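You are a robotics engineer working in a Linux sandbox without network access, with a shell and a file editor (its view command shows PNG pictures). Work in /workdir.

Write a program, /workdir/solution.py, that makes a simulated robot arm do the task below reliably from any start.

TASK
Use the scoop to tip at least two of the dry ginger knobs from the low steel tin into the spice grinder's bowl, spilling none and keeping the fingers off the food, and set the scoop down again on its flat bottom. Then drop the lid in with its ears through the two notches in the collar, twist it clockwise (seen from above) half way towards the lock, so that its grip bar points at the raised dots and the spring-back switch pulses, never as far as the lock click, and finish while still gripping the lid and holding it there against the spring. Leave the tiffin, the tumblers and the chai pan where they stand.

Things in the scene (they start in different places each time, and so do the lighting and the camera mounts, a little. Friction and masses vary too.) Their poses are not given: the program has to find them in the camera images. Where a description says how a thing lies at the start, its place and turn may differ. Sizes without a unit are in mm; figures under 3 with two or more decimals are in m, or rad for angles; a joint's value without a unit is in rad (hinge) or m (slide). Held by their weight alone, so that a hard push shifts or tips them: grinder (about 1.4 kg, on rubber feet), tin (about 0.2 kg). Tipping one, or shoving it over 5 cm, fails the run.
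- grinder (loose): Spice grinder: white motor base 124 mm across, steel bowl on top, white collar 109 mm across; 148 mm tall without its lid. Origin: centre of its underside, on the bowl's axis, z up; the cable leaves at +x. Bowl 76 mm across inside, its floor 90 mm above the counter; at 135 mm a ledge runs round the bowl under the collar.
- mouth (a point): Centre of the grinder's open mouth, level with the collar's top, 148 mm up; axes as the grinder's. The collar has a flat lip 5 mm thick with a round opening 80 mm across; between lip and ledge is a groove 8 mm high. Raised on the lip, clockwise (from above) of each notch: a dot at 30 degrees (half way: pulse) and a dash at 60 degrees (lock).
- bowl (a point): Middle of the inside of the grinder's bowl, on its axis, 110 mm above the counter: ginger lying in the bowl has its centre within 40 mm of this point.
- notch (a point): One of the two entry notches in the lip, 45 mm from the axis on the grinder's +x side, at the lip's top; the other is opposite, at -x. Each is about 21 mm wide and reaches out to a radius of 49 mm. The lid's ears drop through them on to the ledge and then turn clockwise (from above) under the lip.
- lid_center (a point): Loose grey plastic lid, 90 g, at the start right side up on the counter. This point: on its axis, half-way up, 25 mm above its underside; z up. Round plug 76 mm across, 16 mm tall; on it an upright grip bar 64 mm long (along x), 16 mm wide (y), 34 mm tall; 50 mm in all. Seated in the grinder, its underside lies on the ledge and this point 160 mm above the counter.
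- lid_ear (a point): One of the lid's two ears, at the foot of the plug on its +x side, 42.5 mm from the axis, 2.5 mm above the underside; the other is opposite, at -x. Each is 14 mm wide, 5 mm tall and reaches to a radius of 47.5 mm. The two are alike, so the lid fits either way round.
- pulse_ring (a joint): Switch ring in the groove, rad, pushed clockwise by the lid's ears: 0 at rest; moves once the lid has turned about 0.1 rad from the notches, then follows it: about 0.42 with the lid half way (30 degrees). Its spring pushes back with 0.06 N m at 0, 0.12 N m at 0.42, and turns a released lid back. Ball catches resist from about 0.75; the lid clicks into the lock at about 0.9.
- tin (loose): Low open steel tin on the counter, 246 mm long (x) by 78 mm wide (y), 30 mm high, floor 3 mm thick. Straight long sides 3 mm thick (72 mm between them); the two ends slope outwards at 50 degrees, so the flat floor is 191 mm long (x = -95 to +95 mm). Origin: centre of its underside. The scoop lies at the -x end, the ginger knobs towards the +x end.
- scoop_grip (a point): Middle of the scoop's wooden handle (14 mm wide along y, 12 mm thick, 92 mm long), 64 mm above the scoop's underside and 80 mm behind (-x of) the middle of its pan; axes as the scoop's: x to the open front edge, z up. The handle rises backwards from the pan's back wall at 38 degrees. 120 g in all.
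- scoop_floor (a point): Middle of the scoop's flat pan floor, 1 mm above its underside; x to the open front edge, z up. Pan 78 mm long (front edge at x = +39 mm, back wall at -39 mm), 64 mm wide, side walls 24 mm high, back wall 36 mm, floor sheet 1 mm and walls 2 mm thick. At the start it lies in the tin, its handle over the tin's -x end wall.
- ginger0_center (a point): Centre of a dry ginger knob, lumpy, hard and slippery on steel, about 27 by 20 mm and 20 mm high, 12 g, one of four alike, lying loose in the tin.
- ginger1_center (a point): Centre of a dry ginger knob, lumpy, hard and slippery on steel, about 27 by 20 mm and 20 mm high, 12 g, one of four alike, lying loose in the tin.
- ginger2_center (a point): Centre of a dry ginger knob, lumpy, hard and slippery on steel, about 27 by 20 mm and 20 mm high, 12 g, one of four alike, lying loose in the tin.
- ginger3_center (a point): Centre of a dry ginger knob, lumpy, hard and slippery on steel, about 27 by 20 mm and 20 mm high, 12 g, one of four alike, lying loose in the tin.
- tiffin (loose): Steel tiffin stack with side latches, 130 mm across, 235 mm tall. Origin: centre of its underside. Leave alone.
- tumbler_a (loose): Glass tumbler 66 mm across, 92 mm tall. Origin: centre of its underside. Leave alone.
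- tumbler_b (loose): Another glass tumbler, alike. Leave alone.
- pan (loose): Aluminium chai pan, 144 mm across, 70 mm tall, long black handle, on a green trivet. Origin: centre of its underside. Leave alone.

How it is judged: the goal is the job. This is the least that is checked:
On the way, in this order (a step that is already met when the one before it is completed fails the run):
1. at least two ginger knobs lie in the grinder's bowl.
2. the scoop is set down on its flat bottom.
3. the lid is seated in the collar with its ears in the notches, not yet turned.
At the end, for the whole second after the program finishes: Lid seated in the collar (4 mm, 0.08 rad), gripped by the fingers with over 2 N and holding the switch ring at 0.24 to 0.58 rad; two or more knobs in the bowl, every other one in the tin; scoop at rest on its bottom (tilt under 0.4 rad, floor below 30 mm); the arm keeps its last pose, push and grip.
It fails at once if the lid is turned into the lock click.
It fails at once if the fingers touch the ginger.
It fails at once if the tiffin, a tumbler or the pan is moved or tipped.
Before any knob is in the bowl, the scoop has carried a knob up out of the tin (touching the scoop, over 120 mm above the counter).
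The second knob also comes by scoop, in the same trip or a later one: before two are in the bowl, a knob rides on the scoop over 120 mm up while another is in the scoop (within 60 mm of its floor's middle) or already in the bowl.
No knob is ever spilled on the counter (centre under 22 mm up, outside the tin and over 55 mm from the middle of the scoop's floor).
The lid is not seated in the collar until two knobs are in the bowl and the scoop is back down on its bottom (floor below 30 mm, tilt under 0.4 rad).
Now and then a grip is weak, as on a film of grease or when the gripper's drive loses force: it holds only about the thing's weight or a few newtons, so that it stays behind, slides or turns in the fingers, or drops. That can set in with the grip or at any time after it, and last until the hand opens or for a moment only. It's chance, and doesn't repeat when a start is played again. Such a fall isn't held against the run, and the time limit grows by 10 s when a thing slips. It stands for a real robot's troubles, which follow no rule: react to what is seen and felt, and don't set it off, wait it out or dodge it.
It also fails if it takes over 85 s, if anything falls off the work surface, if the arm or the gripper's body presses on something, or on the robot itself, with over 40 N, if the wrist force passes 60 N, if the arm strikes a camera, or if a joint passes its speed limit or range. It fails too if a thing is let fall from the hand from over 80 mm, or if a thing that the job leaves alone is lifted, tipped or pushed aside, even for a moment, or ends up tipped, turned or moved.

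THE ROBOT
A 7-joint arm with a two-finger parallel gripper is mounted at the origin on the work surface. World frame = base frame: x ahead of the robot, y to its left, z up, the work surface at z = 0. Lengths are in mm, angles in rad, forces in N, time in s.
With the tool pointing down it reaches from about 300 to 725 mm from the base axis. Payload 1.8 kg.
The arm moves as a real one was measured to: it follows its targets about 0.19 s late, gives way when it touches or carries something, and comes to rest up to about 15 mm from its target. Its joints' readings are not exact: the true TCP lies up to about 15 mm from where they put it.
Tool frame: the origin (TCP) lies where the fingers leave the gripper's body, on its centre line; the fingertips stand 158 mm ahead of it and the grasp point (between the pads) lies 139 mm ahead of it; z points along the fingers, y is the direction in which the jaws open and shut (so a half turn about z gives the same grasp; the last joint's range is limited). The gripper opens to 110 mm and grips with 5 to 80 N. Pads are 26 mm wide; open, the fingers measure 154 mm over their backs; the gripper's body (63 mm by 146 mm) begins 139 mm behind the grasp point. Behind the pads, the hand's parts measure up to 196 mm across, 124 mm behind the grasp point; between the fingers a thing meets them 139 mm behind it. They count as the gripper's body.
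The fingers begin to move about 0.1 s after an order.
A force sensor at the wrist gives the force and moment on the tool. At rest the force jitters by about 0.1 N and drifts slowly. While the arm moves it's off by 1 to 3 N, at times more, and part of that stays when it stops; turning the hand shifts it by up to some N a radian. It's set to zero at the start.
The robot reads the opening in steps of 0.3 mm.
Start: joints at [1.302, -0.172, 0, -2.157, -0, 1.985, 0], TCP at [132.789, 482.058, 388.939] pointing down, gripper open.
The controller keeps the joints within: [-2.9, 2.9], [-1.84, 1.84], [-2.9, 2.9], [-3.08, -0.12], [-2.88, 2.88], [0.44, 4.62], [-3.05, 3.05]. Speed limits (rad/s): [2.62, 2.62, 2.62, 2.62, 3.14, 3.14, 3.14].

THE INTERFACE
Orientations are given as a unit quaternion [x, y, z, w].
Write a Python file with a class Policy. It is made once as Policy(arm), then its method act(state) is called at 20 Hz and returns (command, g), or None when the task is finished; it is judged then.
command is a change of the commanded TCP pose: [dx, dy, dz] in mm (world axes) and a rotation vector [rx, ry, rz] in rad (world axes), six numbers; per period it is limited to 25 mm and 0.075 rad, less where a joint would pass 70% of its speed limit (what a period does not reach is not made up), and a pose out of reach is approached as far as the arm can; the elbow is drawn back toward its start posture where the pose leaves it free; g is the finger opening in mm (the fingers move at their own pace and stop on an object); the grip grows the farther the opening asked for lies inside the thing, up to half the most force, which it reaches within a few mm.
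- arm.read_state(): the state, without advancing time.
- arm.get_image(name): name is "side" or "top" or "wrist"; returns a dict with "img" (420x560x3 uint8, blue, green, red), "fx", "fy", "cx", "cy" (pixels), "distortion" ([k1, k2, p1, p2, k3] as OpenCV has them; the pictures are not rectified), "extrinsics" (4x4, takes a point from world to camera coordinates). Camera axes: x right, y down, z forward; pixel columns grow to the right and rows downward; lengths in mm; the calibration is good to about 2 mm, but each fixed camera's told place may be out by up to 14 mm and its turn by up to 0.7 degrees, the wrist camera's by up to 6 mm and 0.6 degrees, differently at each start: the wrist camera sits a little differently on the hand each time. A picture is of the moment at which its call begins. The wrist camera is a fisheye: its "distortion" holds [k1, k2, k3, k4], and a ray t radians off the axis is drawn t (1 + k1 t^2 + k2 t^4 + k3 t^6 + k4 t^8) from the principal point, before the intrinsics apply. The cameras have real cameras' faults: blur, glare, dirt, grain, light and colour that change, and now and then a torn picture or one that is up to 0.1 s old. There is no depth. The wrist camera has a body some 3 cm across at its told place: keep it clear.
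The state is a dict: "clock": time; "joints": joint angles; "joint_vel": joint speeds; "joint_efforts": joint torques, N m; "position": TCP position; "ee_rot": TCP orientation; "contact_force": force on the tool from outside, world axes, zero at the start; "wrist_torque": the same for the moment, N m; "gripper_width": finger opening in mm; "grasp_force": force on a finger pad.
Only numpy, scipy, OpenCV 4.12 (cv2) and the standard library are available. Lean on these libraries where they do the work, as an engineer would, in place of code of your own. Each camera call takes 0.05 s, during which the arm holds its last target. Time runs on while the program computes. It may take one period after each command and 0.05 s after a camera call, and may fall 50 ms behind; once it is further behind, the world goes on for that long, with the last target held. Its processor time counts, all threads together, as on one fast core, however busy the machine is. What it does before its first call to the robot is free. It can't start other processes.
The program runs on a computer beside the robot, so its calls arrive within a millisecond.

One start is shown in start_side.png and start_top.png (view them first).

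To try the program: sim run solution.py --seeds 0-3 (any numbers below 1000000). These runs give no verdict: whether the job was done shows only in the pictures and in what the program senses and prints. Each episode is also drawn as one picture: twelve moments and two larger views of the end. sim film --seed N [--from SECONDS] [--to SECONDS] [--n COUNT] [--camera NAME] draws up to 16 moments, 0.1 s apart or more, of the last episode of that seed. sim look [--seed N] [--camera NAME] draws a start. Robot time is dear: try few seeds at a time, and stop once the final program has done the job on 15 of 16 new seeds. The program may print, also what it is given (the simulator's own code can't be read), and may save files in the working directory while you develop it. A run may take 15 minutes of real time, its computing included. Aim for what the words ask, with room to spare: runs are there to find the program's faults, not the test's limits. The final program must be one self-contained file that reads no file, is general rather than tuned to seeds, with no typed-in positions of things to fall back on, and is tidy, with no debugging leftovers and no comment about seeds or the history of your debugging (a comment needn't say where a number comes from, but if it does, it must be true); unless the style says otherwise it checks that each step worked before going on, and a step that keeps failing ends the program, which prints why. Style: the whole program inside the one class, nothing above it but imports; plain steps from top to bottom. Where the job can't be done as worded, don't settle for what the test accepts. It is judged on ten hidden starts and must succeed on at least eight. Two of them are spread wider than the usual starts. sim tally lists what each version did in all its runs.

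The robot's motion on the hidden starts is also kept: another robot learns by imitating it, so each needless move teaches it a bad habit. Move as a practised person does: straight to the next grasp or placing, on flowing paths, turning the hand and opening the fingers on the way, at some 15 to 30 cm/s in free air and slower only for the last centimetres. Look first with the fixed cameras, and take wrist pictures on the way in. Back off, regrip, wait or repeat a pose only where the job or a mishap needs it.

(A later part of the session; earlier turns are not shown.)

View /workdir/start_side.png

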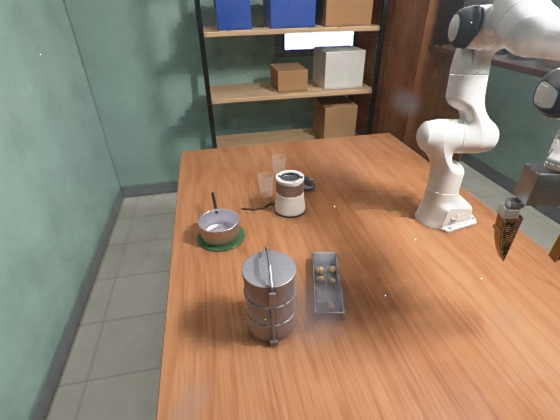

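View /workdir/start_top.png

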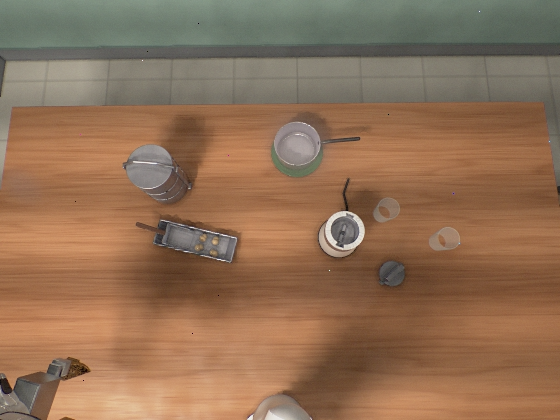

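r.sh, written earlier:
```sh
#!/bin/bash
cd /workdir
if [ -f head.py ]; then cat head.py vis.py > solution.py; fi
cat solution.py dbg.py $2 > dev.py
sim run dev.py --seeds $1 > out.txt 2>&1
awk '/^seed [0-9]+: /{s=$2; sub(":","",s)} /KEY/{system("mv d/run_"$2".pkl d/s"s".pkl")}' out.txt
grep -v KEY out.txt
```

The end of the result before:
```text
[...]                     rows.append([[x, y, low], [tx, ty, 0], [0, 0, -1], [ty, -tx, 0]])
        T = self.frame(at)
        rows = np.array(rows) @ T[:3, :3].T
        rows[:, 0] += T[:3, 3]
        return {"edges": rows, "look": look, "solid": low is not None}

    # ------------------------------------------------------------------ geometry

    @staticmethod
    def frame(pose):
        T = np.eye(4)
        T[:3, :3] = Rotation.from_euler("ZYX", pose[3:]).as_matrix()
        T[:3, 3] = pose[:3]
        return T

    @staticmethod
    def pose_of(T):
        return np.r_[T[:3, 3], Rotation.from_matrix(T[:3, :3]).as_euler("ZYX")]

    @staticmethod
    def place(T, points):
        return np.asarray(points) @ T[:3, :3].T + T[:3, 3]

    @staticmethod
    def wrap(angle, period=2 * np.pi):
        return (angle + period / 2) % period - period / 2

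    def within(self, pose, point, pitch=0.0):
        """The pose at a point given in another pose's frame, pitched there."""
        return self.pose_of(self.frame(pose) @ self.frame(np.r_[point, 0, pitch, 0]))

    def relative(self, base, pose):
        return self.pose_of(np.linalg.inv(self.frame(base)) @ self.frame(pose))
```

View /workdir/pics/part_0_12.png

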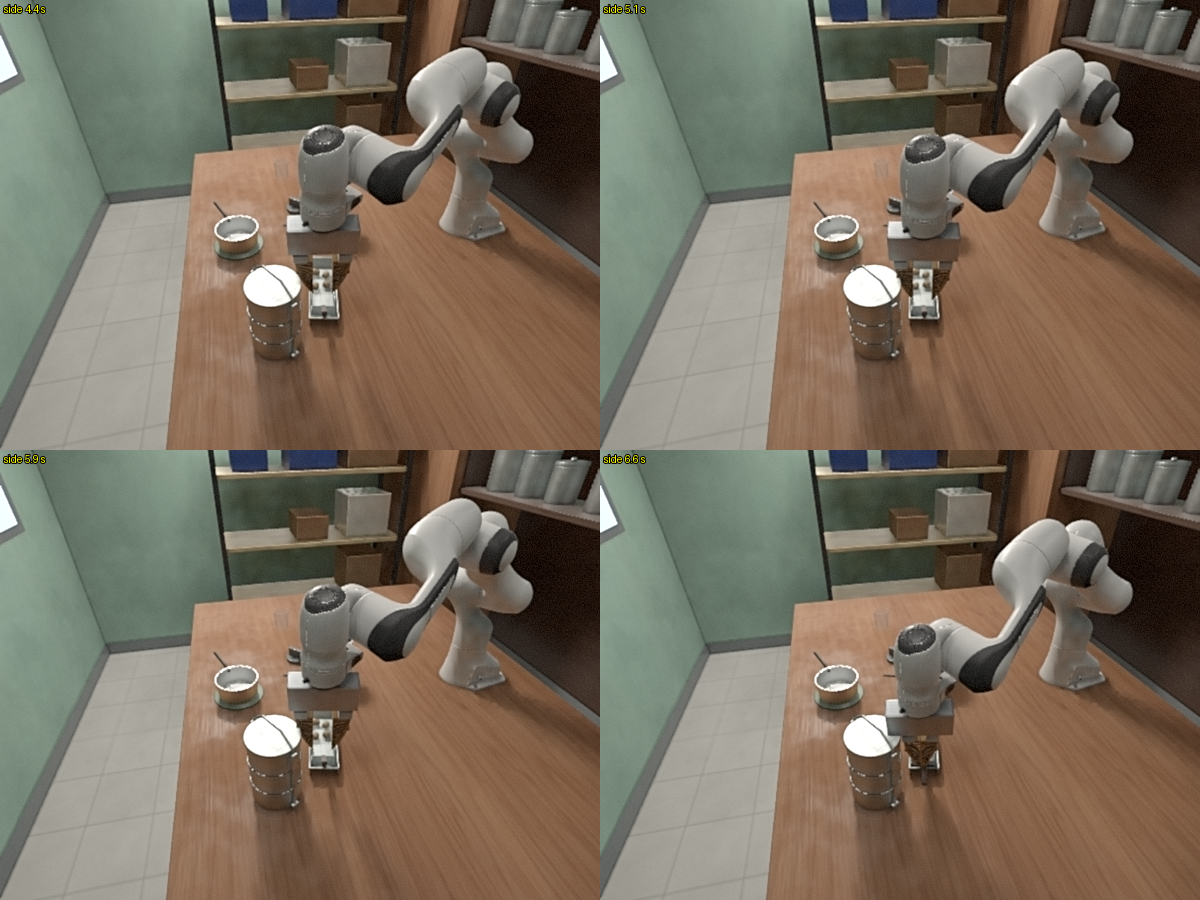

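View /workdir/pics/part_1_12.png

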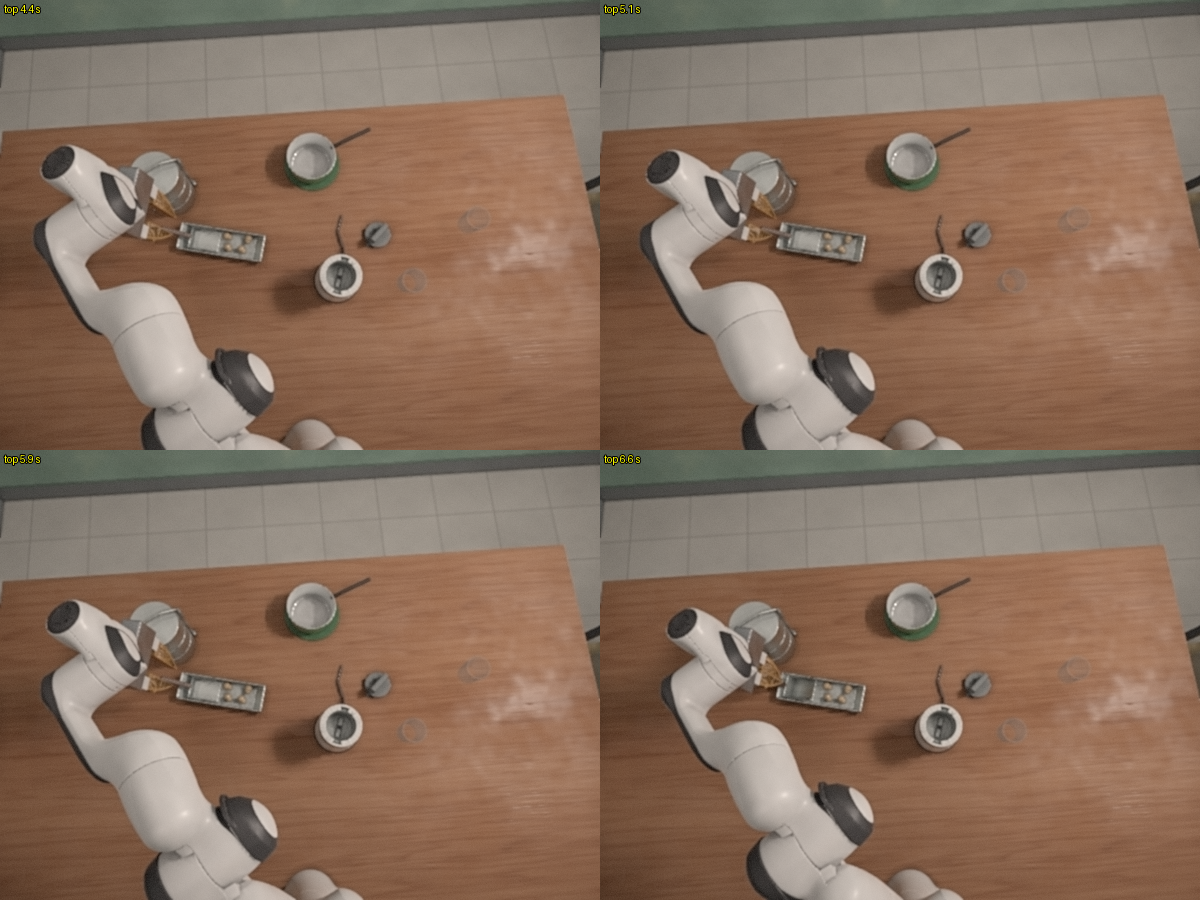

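```bash
cd /workdir && sed -n 318,700p solution.py
```

```bash
cd /workdir && cat dbg.py r.sh an.py t5.py; ls d pics | head -80
```

```text

    def over_mouth(self, height, turn=0.0, shift=(0, 0)):
        grinder = self.poses["grinder"]
        return np.r_[grinder[:2] + shift, grinder[2] + height, self.notch_yaw() - turn, 0, 0]

    def seated(self):
        x, y, z = (self.held_pose() - self.poses["grinder"])[:3]
        return np.hypot(x, y) < 10 and z < self.LEDGE + 6

    def turned(self):
        return self.wrap(self.notch_yaw() - self.held_pose()[3], np.pi)

    def seat_lid(self):
        """Line the ears up with the notches by sight, and lower the lid until it is felt to land."""
        lid = self.held_pose()
        lifted = np.r_[lid[:2], self.poses["grinder"][2] + self.LIP + 28, lid[3], 0, 0]
        self.wary = True
        yield from self.carry(lambda: lifted, None, 0.5)
        self.wary = False
        yield from self.carry(lambda: self.over_mouth(self.LIP + 28), None, 0.7)
        yield from self.carry(None, None, 0.4, "grinder")
        for shift in ((0, 0), (0, 0), (2, 0), (-2, 0), (0, 2), (0, -2)):
            yield from self.carry(lambda: self.over_mouth(self.LIP + 7, 0, shift), 0.7, -0.2, "grinder")
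            yield from self.settle(1.0)
            landed = yield from self.press(self.over_mouth(self.LEDGE - 12, 0, shift), 1.2, 3.5)
            pic = self.look()
            self.see_held(pic)
            self.track(pic, "grinder")
            if landed and self.seated():
                return
            print(f"{self.state['clock']:.1f} s: the lid has caught on the lip")
            self.trimming[:] = 1
        raise self.Failed("the lid won't go through the notches")

    def twist_lid(self):
        """Turn the lid about its own axis to the dots, and check by sight that it is there."""
        self.wary = True
        self.trimming[:] = (0, 0, 0, 1, 0, 0)
        for _ in range(self.TRIES):
            lid = self.pose_of(self.frame(self.goal) @ self.grip)
            rest = self.PULSE - self.turned()
            self.aim(self.hand_for(lid - (0, 0, 0, rest, 0, 0)), 0.4 + abs(rest), self.grip[:3, 3])
            yield from self.glide(-0.4)
            pic = self.look()
            self.see_held(pic)
            self.track(pic, "grinder")
            if self.state["grasp_force"] < self.FIRM:
                raise self.Slipped("the grip on the lid is weak")
            if not self.seated():
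                raise self.Slipped("the lid has left its seat")
            if abs(self.turned() - self.PULSE) < np.radians(4):
                return
        raise self.Failed("the lid won't turn to the dots")

    def recover_lid(self):
        """Put a lid that is still between the fingers back down; look for one that has dropped."""
        grinder = self.poses["grinder"]
        if self.held and self.state["gripper_width"] > 6:
            self.see_held(self.look())
            lid = self.held_pose()
            if self.seated():
                self.aim(self.hand_for(self.over_mouth(self.LEDGE, 0.1)))
            elif np.linalg.norm((lid - grinder)[:2]) < 60:
                self.aim(self.hand_for(self.over_mouth(self.LIP)))
            else:
                self.aim(self.hand_for(self.poses["lid"]))
            yield from self.glide(-0.25)
            yield from self.release()
            if self.track(self.look(), "lid"):
                return
        yield from self.release()
        yield from self.find_again("lid", grinder[2] + np.array([0, self.LEDGE + 6]))

    # ------------------------------------------------------------------ handling

    def reach(self, name, grasp, above, see):
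        """Open the fingers and bring them round a thing, steering by wrist pictures on the way in."""
        def watch(height):
            if see(self.look()):
                self.steer(grasp(height))

        self.opening = self.OPEN
        off = self.goal - grasp(0)
        off_line = np.linalg.norm(off[:2]) + 40 * abs(self.wrap(off[3]))
        if name not in self.seen or off_line > (50 if off[2] > 60 else 14):
            hover = grasp(above)
            if self.goal[2] < hover[2] - 40:
                self.aim(np.r_[self.goal[:2], hover[2], self.goal[3:]], 0.9)
                yield from self.glide(0.5)
            self.aim(hover)
            yield from self.glide(0.9)
            yield from self.glide(0.35, lambda: watch(above))
            yield from self.make_sure(name, see)
        self.aim(grasp(0), 0.6 + np.linalg.norm((self.goal - grasp(0))[:3]) / 160)
        yield from self.glide(0.3, lambda: watch(0))
        yield from self.settle(2.5)

    def make_sure(self, name, see):
        for _ in range(8):
            if name in self.seen:
                return
            yield from self.pause(0.1)
            see(self.look())
        raise self.Failed(f"the wrist camera can't see the {name}")

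    def close_on(self, name, see):
        self.opening = self.SHUT
        for _ in range(16):
            yield from self.tick()
            if self.state["grasp_force"] > 1.5 * self.FIRM:
                break
        self.held, self.weak_for = name, 0.0
        pic = self.look()
        self.poses[name][3] = self.pose_of(pic["hand"])[3]
        see(pic)
        self.first_grip = self.grip = np.linalg.inv(pic["hand"]) @ self.frame(self.poses[name])
        if not 7 < self.state["gripper_width"] < 22:
            raise self.Slipped(f"the fingers have missed the {name}")
        if self.state["grasp_force"] < self.FIRM:
            raise self.Slipped(f"the grip on the {name} is weak")
        self.guarded = True

    def release(self):
        if self.held:
            self.poses[self.held] = self.held_pose()
        self.held, self.guarded, self.wary, self.opening = None, False, False, self.OPEN
        yield from self.pause(0.3)
        self.trimming[:] = 1

    def carry(self, where, duration, left, target=None):
        """Move the held thing to where() until `left` seconds before it arrives (None: as before).

        On the way, wrist pictures follow how it sits in the hand and where the target thing is.
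        """
        def watch():
            pic = self.look()
            self.see_held(pic, target == "tin")
            if target:
                self.track(pic, target)
            self.steer(self.hand_for(self.where()))

        if where:
            self.where = where
            pivot = self.place(self.grip, self.NOSE if self.held == "scoop" else np.zeros(3))
            self.aim(self.hand_for(where()), duration, pivot)
        yield from self.glide(left, watch, 3 if target else 6)

    def press(self, pose, duration, force):
        """Lower the held thing towards a pose until it is felt to land. Returns whether it did."""
        self.trimming[2] = 0
        self.aim(self.hand_for(pose), duration)
        felt = []
        while self.time < self.arrival + 0.4:
            felt.append(self.state["contact_force"][2])
            if len(felt) > 4 and min(felt[-2:]) > np.median(felt[:-2]) + force:
                self.halt()
                return True
            yield from self.tick()
        return False

    def find_again(self, name, heights):
        """Look for a thing that isn't where it was thought to be: from here, then from higher up."""
        last = self.poses[name]
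        for view in (None, np.r_[self.goal[:2], self.poses["tin"][2] + 290, self.goal[3], -0.15, 0]):
            if view is not None:
                self.aim(view)
                yield from self.glide(-0.2)
            pic, trials = self.look(), []
            for z in heights:
                around = np.r_[last[:2], z, last[3], 0, 0]
                if name == "scoop":
                    turns = np.arange(-30, 31, 5) if view is None else np.arange(-180, 180, 6)
                    start = self.search(pic, name, around, 60 if view is None else 150, np.radians(turns), 3)[1]
                else:
                    around = self.search(pic, name, around, 40)[1] if view is None else self.scan(pic, name, z)[1]
                    start = self.search(pic, name, around, 6, np.radians(np.arange(-90, 90, 10)))[1]
                tilt = 0.05 if name == "scoop" or z > heights[0] else 0
                trials.append(self.fit(pic, name, start, (8, 8, 6, 0.1, tilt, tilt)))
            pose, share = max(trials, key=lambda trial: trial[1])
            if share > (0.55 if view is None else 0.42):
                self.poses[name] = pose
                self.seen.add(name)
                return
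        raise self.Failed(f"can't find the {name} lying upright")

    def held_pose(self):
        return self.pose_of(self.hand() @ self.grip)

    def hand_for(self, pose):
        return self.pose_of(self.frame(pose) @ np.linalg.inv(self.grip))

    def nose_at(self, base, point, tilt):
        """The scoop's pose with its front edge at a point in a frame, tilted nose-down by degrees."""
        return self.within(self.within(base, point, np.radians(tilt)), -self.NOSE)

    # -------------------------------------------------------------------- motion

    def hand(self):
        T = np.eye(4)
        T[:3, :3] = Rotation.from_quat(self.state["ee_rot"]).as_matrix() * (1, -1, -1)
        T[:3, 3] = self.state["position"] - self.FINGER * T[:3, 2]
        return T

    def stretch(self, pose):
        """How far the wrist is from the shoulder in a pose of the hand; the arm is straight at 719."""
        x, y, z = self.within(pose, (0, 0, 330))[:3]
        return np.hypot(np.hypot(x, y) - 88, z - 333)

    def aim(self, goal, duration=None, pivot=(0, 0, 0)):
        """Start a smooth move of the hand to a new goal. It adds to moves under way, so paths flow."""
        goal = np.array(goal, float)
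        bearing = np.arctan2(goal[1], goal[0])
        goal[3] = bearing + self.wrap(goal[3] - bearing)
        change = goal - self.goal
        if duration is None:
            duration = 0.45 + max(np.linalg.norm(change[:3]) / 230, np.linalg.norm(change[3:]) / 1.0)
        self.moves = [move for move in self.moves if move[0] + move[1] > self.time]
        self.moves.append((self.time, duration, self.goal, goal, np.array(pivot, float)))
        self.goal, self.arrival = goal, self.time + duration

    def steer(self, goal):
        """Correct the goal of the move under way."""
        arrival = self.arrival
        self.aim(goal, np.clip(arrival - self.time, 0.4, 0.7))
        self.arrival = arrival

    def halt(self):
        """Give up the moves under way, and stay where the plan is now."""
        self.goal, self.moves, self.arrival = self.planned(), [], self.time

    def planned(self):
        pose = self.goal.copy()
        for start, duration, a, b, pivot in self.moves:
            s = 0.5 - 0.5 * np.cos(np.pi * min((self.time - start) / duration, 1))
            pose -= (1 - s) * (b - a)
            if pivot.any():
                arms = Rotation.from_euler("ZYX", [a[3:], b[3:], (a + s * (b - a))[3:]]).apply(pivot)
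                pose[:3] += (1 - s) * arms[0] + s * arms[1] - arms[2]
        return pose

    def glide(self, left, watch=None, every=3):
        """Go on until `left` seconds before the latest move ends, calling watch() now and then."""
        ticks = 0
        while self.time < self.arrival - left:
            if watch and ticks % every == 1:
                watch()
            ticks += 1
            yield from self.tick()

    def pause(self, duration):
        for _ in range(round(duration * 20)):
            yield from self.tick()

    def settle(self, tolerance):
        yield from self.glide(-0.15)
        for _ in range(14):
            if np.linalg.norm(self.error[:2]) < tolerance and abs(self.error[2]) < 3:
                break
            yield from self.tick()

    def tick(self):
        """One period: send the order, then feel whether the grip still holds."""
        yield self.command(), self.opening
        if self.guarded:
            self.weak_for = self.weak_for + 0.05 if self.state["grasp_force"] < self.FIRM else 0.0
            if self.state["gripper_width"] < 6:
                raise self.Slipped(f"the {self.held} has left the fingers")
            if self.wary and self.weak_for > 0.27:
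                raise self.Slipped(f"the grip on the {self.held} has gone weak")

    def command(self):
        """The step to the planned pose, with an allowance for friction and feedback on what is left."""
        clock = self.state["clock"]
        period = np.clip(clock - self.history[-1][0], 0.05, 0.1)
        self.time += period
        plan = self.planned()
        allowance = self.friction(self.tcp_step(self.frame(self.history[-1][1]), self.frame(plan)), period)
        self.history = self.history[-12:] + [(clock, plan)]

        # The arm runs late, so it is compared with the plans of the last third of a second.
        times, plans = zip(*self.history)
        sent = (np.searchsorted(times, clock - np.arange(0.075, 0.35, 0.05)) - 1).clip(0)
        due = np.array(plans)[sent].mean(0)
        self.error = due - self.pose_of(self.hand())
        self.error[3] = self.wrap(self.error[3])
        unit = np.array([1, 1, 1, 0.004, 0.004, 0.004])
        error = self.error.clip(-6 * unit, 6 * unit)
        gain = 2.5 / (1 + (np.linalg.norm((plan - due) / unit) / 30) ** 2)
        self.trim = (self.trim + gain * period * self.trimming * error).clip(-30 * unit, 30 * unit)

        step = self.tcp_step(self.target, self.frame(plan + self.trim + 0.3 * error)) + allowance
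        step /= max(1, np.linalg.norm(step[:3]) / 24, np.linalg.norm(step[3:]) / 0.074)
        tcp = self.place(self.target, (0, 0, self.FINGER)) + step[:3]
        self.target[:3, :3] = Rotation.from_rotvec(step[3:]).as_matrix() @ self.target[:3, :3]
        self.target[:3, 3] = tcp - self.FINGER * self.target[:3, 2]
        return step

    def tcp_step(self, before, after):
        """The TCP's shift and rotation vector between two frames of the hand."""
        return np.r_[self.place(after, (0, 0, self.FINGER)) - self.place(before, (0, 0, self.FINGER)),
                     Rotation.from_matrix(after[:3, :3] @ before[:3, :3].T).as_rotvec()]

    def friction(self, step, period):
        """How far friction in the joints will hold the soft arm back, by a model fitted to its recorded motion."""
        links = zip((0, 0, 0, 82.5, -82.5, 0, 88), (333, 0, 316, 0, 384, 0, 0), (0, -1, 1, 1, -1, 1, 1))
        T, columns = np.eye(4), []
        for (a, d, twist), angle in zip(links, self.state["joints"]):
            T = T @ self.frame([a, 0, 0, 0, 0, twist * np.pi / 2]) @ self.frame([0, 0, d, angle, 0, 0])
            columns.append(np.r_[np.cross(T[:3, 2], self.state["position"] - T[:3, 3]), T[:3, 2]])
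        jacobian = np.array(columns).T
        turns = np.linalg.pinv(jacobian) @ step
        self.drag = (self.drag + turns / 0.005).clip(-1, 1)
        torque = (self.drag * (0.2, 0.5, 0.35, 0.5, 0.65, 0.5, 0.3)
                  + turns / period * (0, 4.3, 0.8, 3.9, 1, 0.4, 0.45))
        stiffness = np.diag([40, 30, 50, 25, 35, 25, 10]) + jacobian.T * np.repeat((3e-4, 10), 3) @ jacobian
        return jacobian @ np.linalg.solve(stiffness, torque)

    # -------------------------------------------------------------------- seeing

    def look(self):
        return self.prepare(self.arm.get_image("wrist"), self.state["gripper_width"])

    def prepare(self, pic, width=None):
        """Add redness and brightness maps to a picture, and mask the hand in a wrist picture."""
        blue, green, red = cv2.split(cv2.GaussianBlur(pic["img"].astype(np.float32), (5, 5), 0.8))
        pic["maps"] = cv2.merge([(red - blue) / (red + blue + 20), 0.5 * cv2.log(red + green + blue + 30)])
        pic["extrinsics"] = np.array(pic["extrinsics"], float)
        pic["hidden"] = np.zeros(red.shape, np.uint8)
        if width is not None:
            pic["hand"] = np.linalg.inv(pic["extrinsics"]) @ self.mount
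            for side in (-1, 1):
                finger = [(x, side * (width / 2 + y), z) for x in (-16, 14)
                          for y, z in ((-4, -21), (6, -21), (28, 25), (45, 80), (-4, 80))]
                self.cover(pic, pic["hidden"], self.place(pic["hand"], finger))
            pic["hidden"][320:] = 1
        return pic

    def behind_held(self, pic):
        """The picture with the held thing masked too."""
        pic = dict(pic, hidden=pic["hidden"].copy())
        parts = [part["edges"][:, 0] for part in self.shapes[self.held]]
        for points in parts if self.held == "lid" else [np.vstack(parts)]:
            self.cover(pic, pic["hidden"], self.place(pic["hand"] @ self.grip, points), 3)
        return pic

    def track(self, pic, name, spread=None, shape=None):
        """Update a thing's pose from a wrist picture. Returns whether it was seen."""
        shape = shape or name
        usual, least, turns = {"tin": ((6, 6, 3, 0.04, 0.005, 0.003), 0.6, (-4, 0, 4)),
                               "scoop": (None, 0.3, range(-12, 13, 4)),
                               "grinder": ((5, 5, 2, 0.05, 0, 0), 0.4, range(-90, 90, 10)),
                               "lid": ((6, 6, 3, 0.05, 0, 0), 0.4, range(-90, 90, 10))}[name]
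        if self.held and name == "grinder":
            pic = self.behind_held(pic)
        pose, share = self.poses[name], 0.0
        if name in self.seen:
            pose, share = self.fit(pic, shape, pose, spread or usual)
        if share < least:
            start = self.search(pic, shape, self.poses[name], 12 if name in self.seen else 40)[1]
            if name not in self.seen:
                start = self.search(pic, shape, start, 4, np.radians(turns))[1]
            pose, share = self.fit(pic, shape, start, spread or usual)
        if share >= least:
            self.poses[name] = pose
            self.seen.add(name)
        return share >= least

    def see_held(self, pic, in_tin=False):
        """Measure how the held thing sits in the hand. Steel against steel is misleading, so in the tin
        only the scoop's handle is used."""
        prior, pose = (self.pose_of(pic["hand"] @ grip) for grip in (self.first_grip, self.grip))
        if in_tin:
            pose, share = self.fit(pic, "handle", prior, (1, 1, 0, 0, 0, 0), pose)
        else:
            slid = self.search_slip(pic, pose)
            if slid is not None:
                prior = pose = slid
            spread = (1.5, 1.5, 1, 0.01, 0.03, 0.003) if self.held == "scoop" else (2, 2, 1.5, 0.01, 0.005, 0.003)
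            pose, share = self.fit(pic, self.held, prior, spread, pose)
        if share >= 0.4:
            self.first_grip, self.grip = (np.linalg.inv(pic["hand"]) @ self.frame(p) for p in (prior, pose))
        sag = self.pose_of(self.grip)[4]
        if self.guarded and (sag > 0.75 if self.held == "scoop" else abs(sag) > 0.15):
```

```text


import os,pickle, time as _t, sys
Base = Policy
class Policy(Base):
    def __init__(s, arm):
        super().__init__(arm); s.L=[]; s.P=[]; s.F=[]; s.phase=''
        get=arm.get_image
        class A:
            def get_image(_, n):
                p=get(n); s.P.append(dict(p,name=n,clock=s.state['clock'],w=s.state['gripper_width'],phase=s.stack(),grip=getattr(s,'grip',None),held=getattr(s,'held',None),poses=dict(getattr(s,'poses',{})))); p=dict(p); p['id']=len(s.P)-1; return p
            def read_state(_): return arm.read_state()
        s.arm=A()
    def stack(s):
        g=s.steps;o=[]
        while g is not None and hasattr(g,'gi_code'):
            o.append(g.gi_code.co_name);g=g.gi_yieldfrom
        return '/'.join([x for x in o if x not in ('job','with_regrips','fill_grinder','pulse_grinder','glide','tick','carry')]) or s.phase
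    def fit(s,pic,name,prior,*a,**k):
        r=super().fit(pic,name,prior,*a,**k); s.F.append((pic['id'],name,np.array(prior),r[0].copy(),r[1])); return r
    def act(s,st):
        try: r=super().act(st)
        except Exception:
            import traceback; print(traceback.format_exc()); r=None
        s.phase=s.stack()
        s.L.append(dict(st,phase=s.phase,hand=s.pose_of(s.hand()),err=s.error.copy(),trim=s.trim.copy(),goal=s.goal.copy(),cmd=r))
        if r is None:
            key='%d_%d'%tuple(np.round(s.P[1]['extrinsics'][:2,3]*10))
            os.makedirs('/workdir/d/run_'+key,exist_ok=True)
            for i in range(0,len(s.P),50): pickle.dump(s.P[i:i+50],open('/workdir/d/run_%s/p%04d.pkl'%(key,i),'wb'))
            pickle.dump((s.L,s.F,s.mount),open('/workdir/d/run_%s/log.pkl'%key,'wb')); print('KEY',key)
        return r
#!/bin/bash
cd /workdir
if [ -f head.py ]; then cat head.py vis.py > solution.py; fi
cat solution.py dbg.py $2 > dev.py
sim run dev.py --seeds $1 > out.txt 2>&1
awk '/^seed [0-9]+: /{s=$2; sub(":","",s)} /^ *KEY/{system("rm -rf d/s"s"; mv d/run_"$2" d/s"s)}' out.txt
grep -v KEY out.txt
from util import *
import sys,os
exec(open('solution.py').read())
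v=Policy(None)
def load(s):
    L,F,v.mount=pickle.load(open(f'd/s{s}/log.pkl','rb'))
    P=sum([pickle.load(open(f,'rb')) for f in sorted(glob.glob(f'd/s{s}/p*.pkl'))],[])
    for x in L+P:
        if not isinstance(x['phase'],str): x['phase']='?'
    if any(p['phase']=='?' for p in P):
        st=0
        for p in P:
            if p['held']=='lid': p['phase']='seat_lid'
            elif p['held']=='scoop' and p['grip'] is not None:
                h=v.pose_of(prep(p)['hand']@p['grip'])
                if st==0 and h[2]>100: st=1
                if st==1 and h[4]>.65: st=2
                if st==2 and h[4]<.6: st=3
                p['phase']=['scoop_up','pour','pour','set'][st]
    return L,P,F
def deg(p): return np.r_[p[:3],np.degrees(p[3:])]
def f(a,w=6,d=1): return ' '.join('%*.*f'%(w,d,x) for x in a)
def prep(p): return v.prepare(dict(p),p['w'] if p['name']=='wrist' else None)
def draw(p,items=(),Z=2,box=(190,10,200,290),txt=''):
    pic=prep(p)
    im=cv2.resize(pic['img'],None,fx=Z,fy=Z,interpolation=cv2.INTER_CUBIC)
    g=max(1,220/np.percentile(pic['img'],99));im=cv2.convertScaleAbs(im,alpha=g)
    for n,q in items:
        _,uv,nn,lk=v.visible_edges(pic,n,q)
        for u,l in zip(uv,lk): cv2.circle(im,tuple(np.round((u+.5)*Z-.5).astype(int)),1,(255,0,0) if l[0] else (0,255,0) if l[1] else (0,0,255),-1)
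    x,y,W,H=box;im=im[int(y*Z):int(y*Z)+int(H*Z),int(x*Z):int(x*Z)+int(W*Z)].copy()
    cv2.putText(im,'%.2f %s'%(p['clock'],txt),(3,14),0,.5,(0,0,0),3);cv2.putText(im,'%.2f %s'%(p['clock'],txt),(3,14),0,.5,(255,255,255),1)
    return im
def grid(O,n,fn='m.png'):
    O=O+[O[0]*0]*(-len(O)%n);cv2.imwrite(fn,np.vstack([np.hstack(O[i:i+n]) for i in range(0,len(O),n)]))
if __name__=='__main__':
    c=sys.argv[1];L,P,F=load(sys.argv[2]);a=sys.argv[3:]
    t0,t1=(float(a[0]),float(a[1])) if a else (0,999)
    if c=='fits':
        for i,n,pr,q,sh in F:
            if t0<=P[i]['clock']<=t1: print(i,'%5.2f'%P[i]['clock'],P[i]['phase'].ljust(22),n.ljust(8),f(deg(q),7),' %.2f'%sh,' |',f(deg(q-pr)[:5],5))
    if c=='log':
        for l in L[::int(a[2]) if len(a)>2 else 4]:
            if t0<=l['clock']<=t1: print('%5.2f'%l['clock'],l['phase'][:18].ljust(18),f(deg(l['hand'])),'|e',f(deg(l['err']),4),'|t',f(deg(l['trim'])[[0,1,2,4]],4),'|F',f(l['contact_force'],4),f(l['wrist_torque'],5,2),'|%.1f %.1f'%(l['gripper_width'],l['grasp_force']))
    if c=='pics':
        I=[i for i,p in enumerate(P) if t0<=p['clock']<=t1 and p['name']=='wrist'];n=int(a[2]) if len(a)>2 else 15
        if len(I)>n: I=[I[k] for k in np.linspace(0,len(I)-1,n).round().astype(int)]
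        grid([draw(P[i],[(x[1],x[3]) for x in F if x[0]==i],txt=str(i)) for i in I],5)
from an import *
import time
for fn in sorted(glob.glob('d/g*.pkl')):
    D=pickle.load(open(fn,'rb'));v.poses={}
    class A:
        def get_image(s,n): return dict(D[n][0])
    v.arm=A();t=time.process_time()
    try: v.survey()
    except v.Failed as e: print(e)
    t=time.process_time()-t
    print(*['%s %s'%(n,f(deg(p)[[0,1,3]],4,0)) for n,p in v.poses.items()],'%.2f'%t,[('%.2f'%v.scan(v.prepare(dict(D[c][0])),n)[0]) for n in ('tin','grinder','lid') for c in ('top','side')])
d:
ex1.pkl
g1799223927093968922.pkl
g1799223979112081403.pkl
g1799223979184966965.pkl
g1799223979331330907.pkl
g1799223979577482617.pkl
g1799223988019856101.pkl
g1799223991018215526.pkl
g1799223991540384908.pkl
g1799223992483555175.pkl
g1799223998885386730.pkl
g1799224001956686474.pkl
g1799224002805864187.pkl
s0
s1
s10
s11
s12
s13
s14
s2
s3
s4
s5
s6
s7
s8
s9

pics:
film_13_0.png
film_14_1.png
film_17_1.png
film_17_2.png
film_17_3.png
film_21_1.png
film_21_2.png
film_21_3.png
film_21_4.png
film_25_4.png
film_25_5.png
film_25_6.png
film_25_7.png
film_33_10.png
film_33_11.png
film_33_4.png
film_33_5.png
film_33_6.png
film_33_7.png
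film_33_8.png
film_33_9.png
film_41_0.png
film_41_10.png
film_41_11.png
film_41_12.png
film_41_13.png
film_41_14.png
film_41_8.png
film_41_9.png
look_1.png
look_2.png
look_3.png
look_4.png
look_5.png
look_6.png
look_7.png
look_8.png
part_0_12.png
part_1_12.png
```

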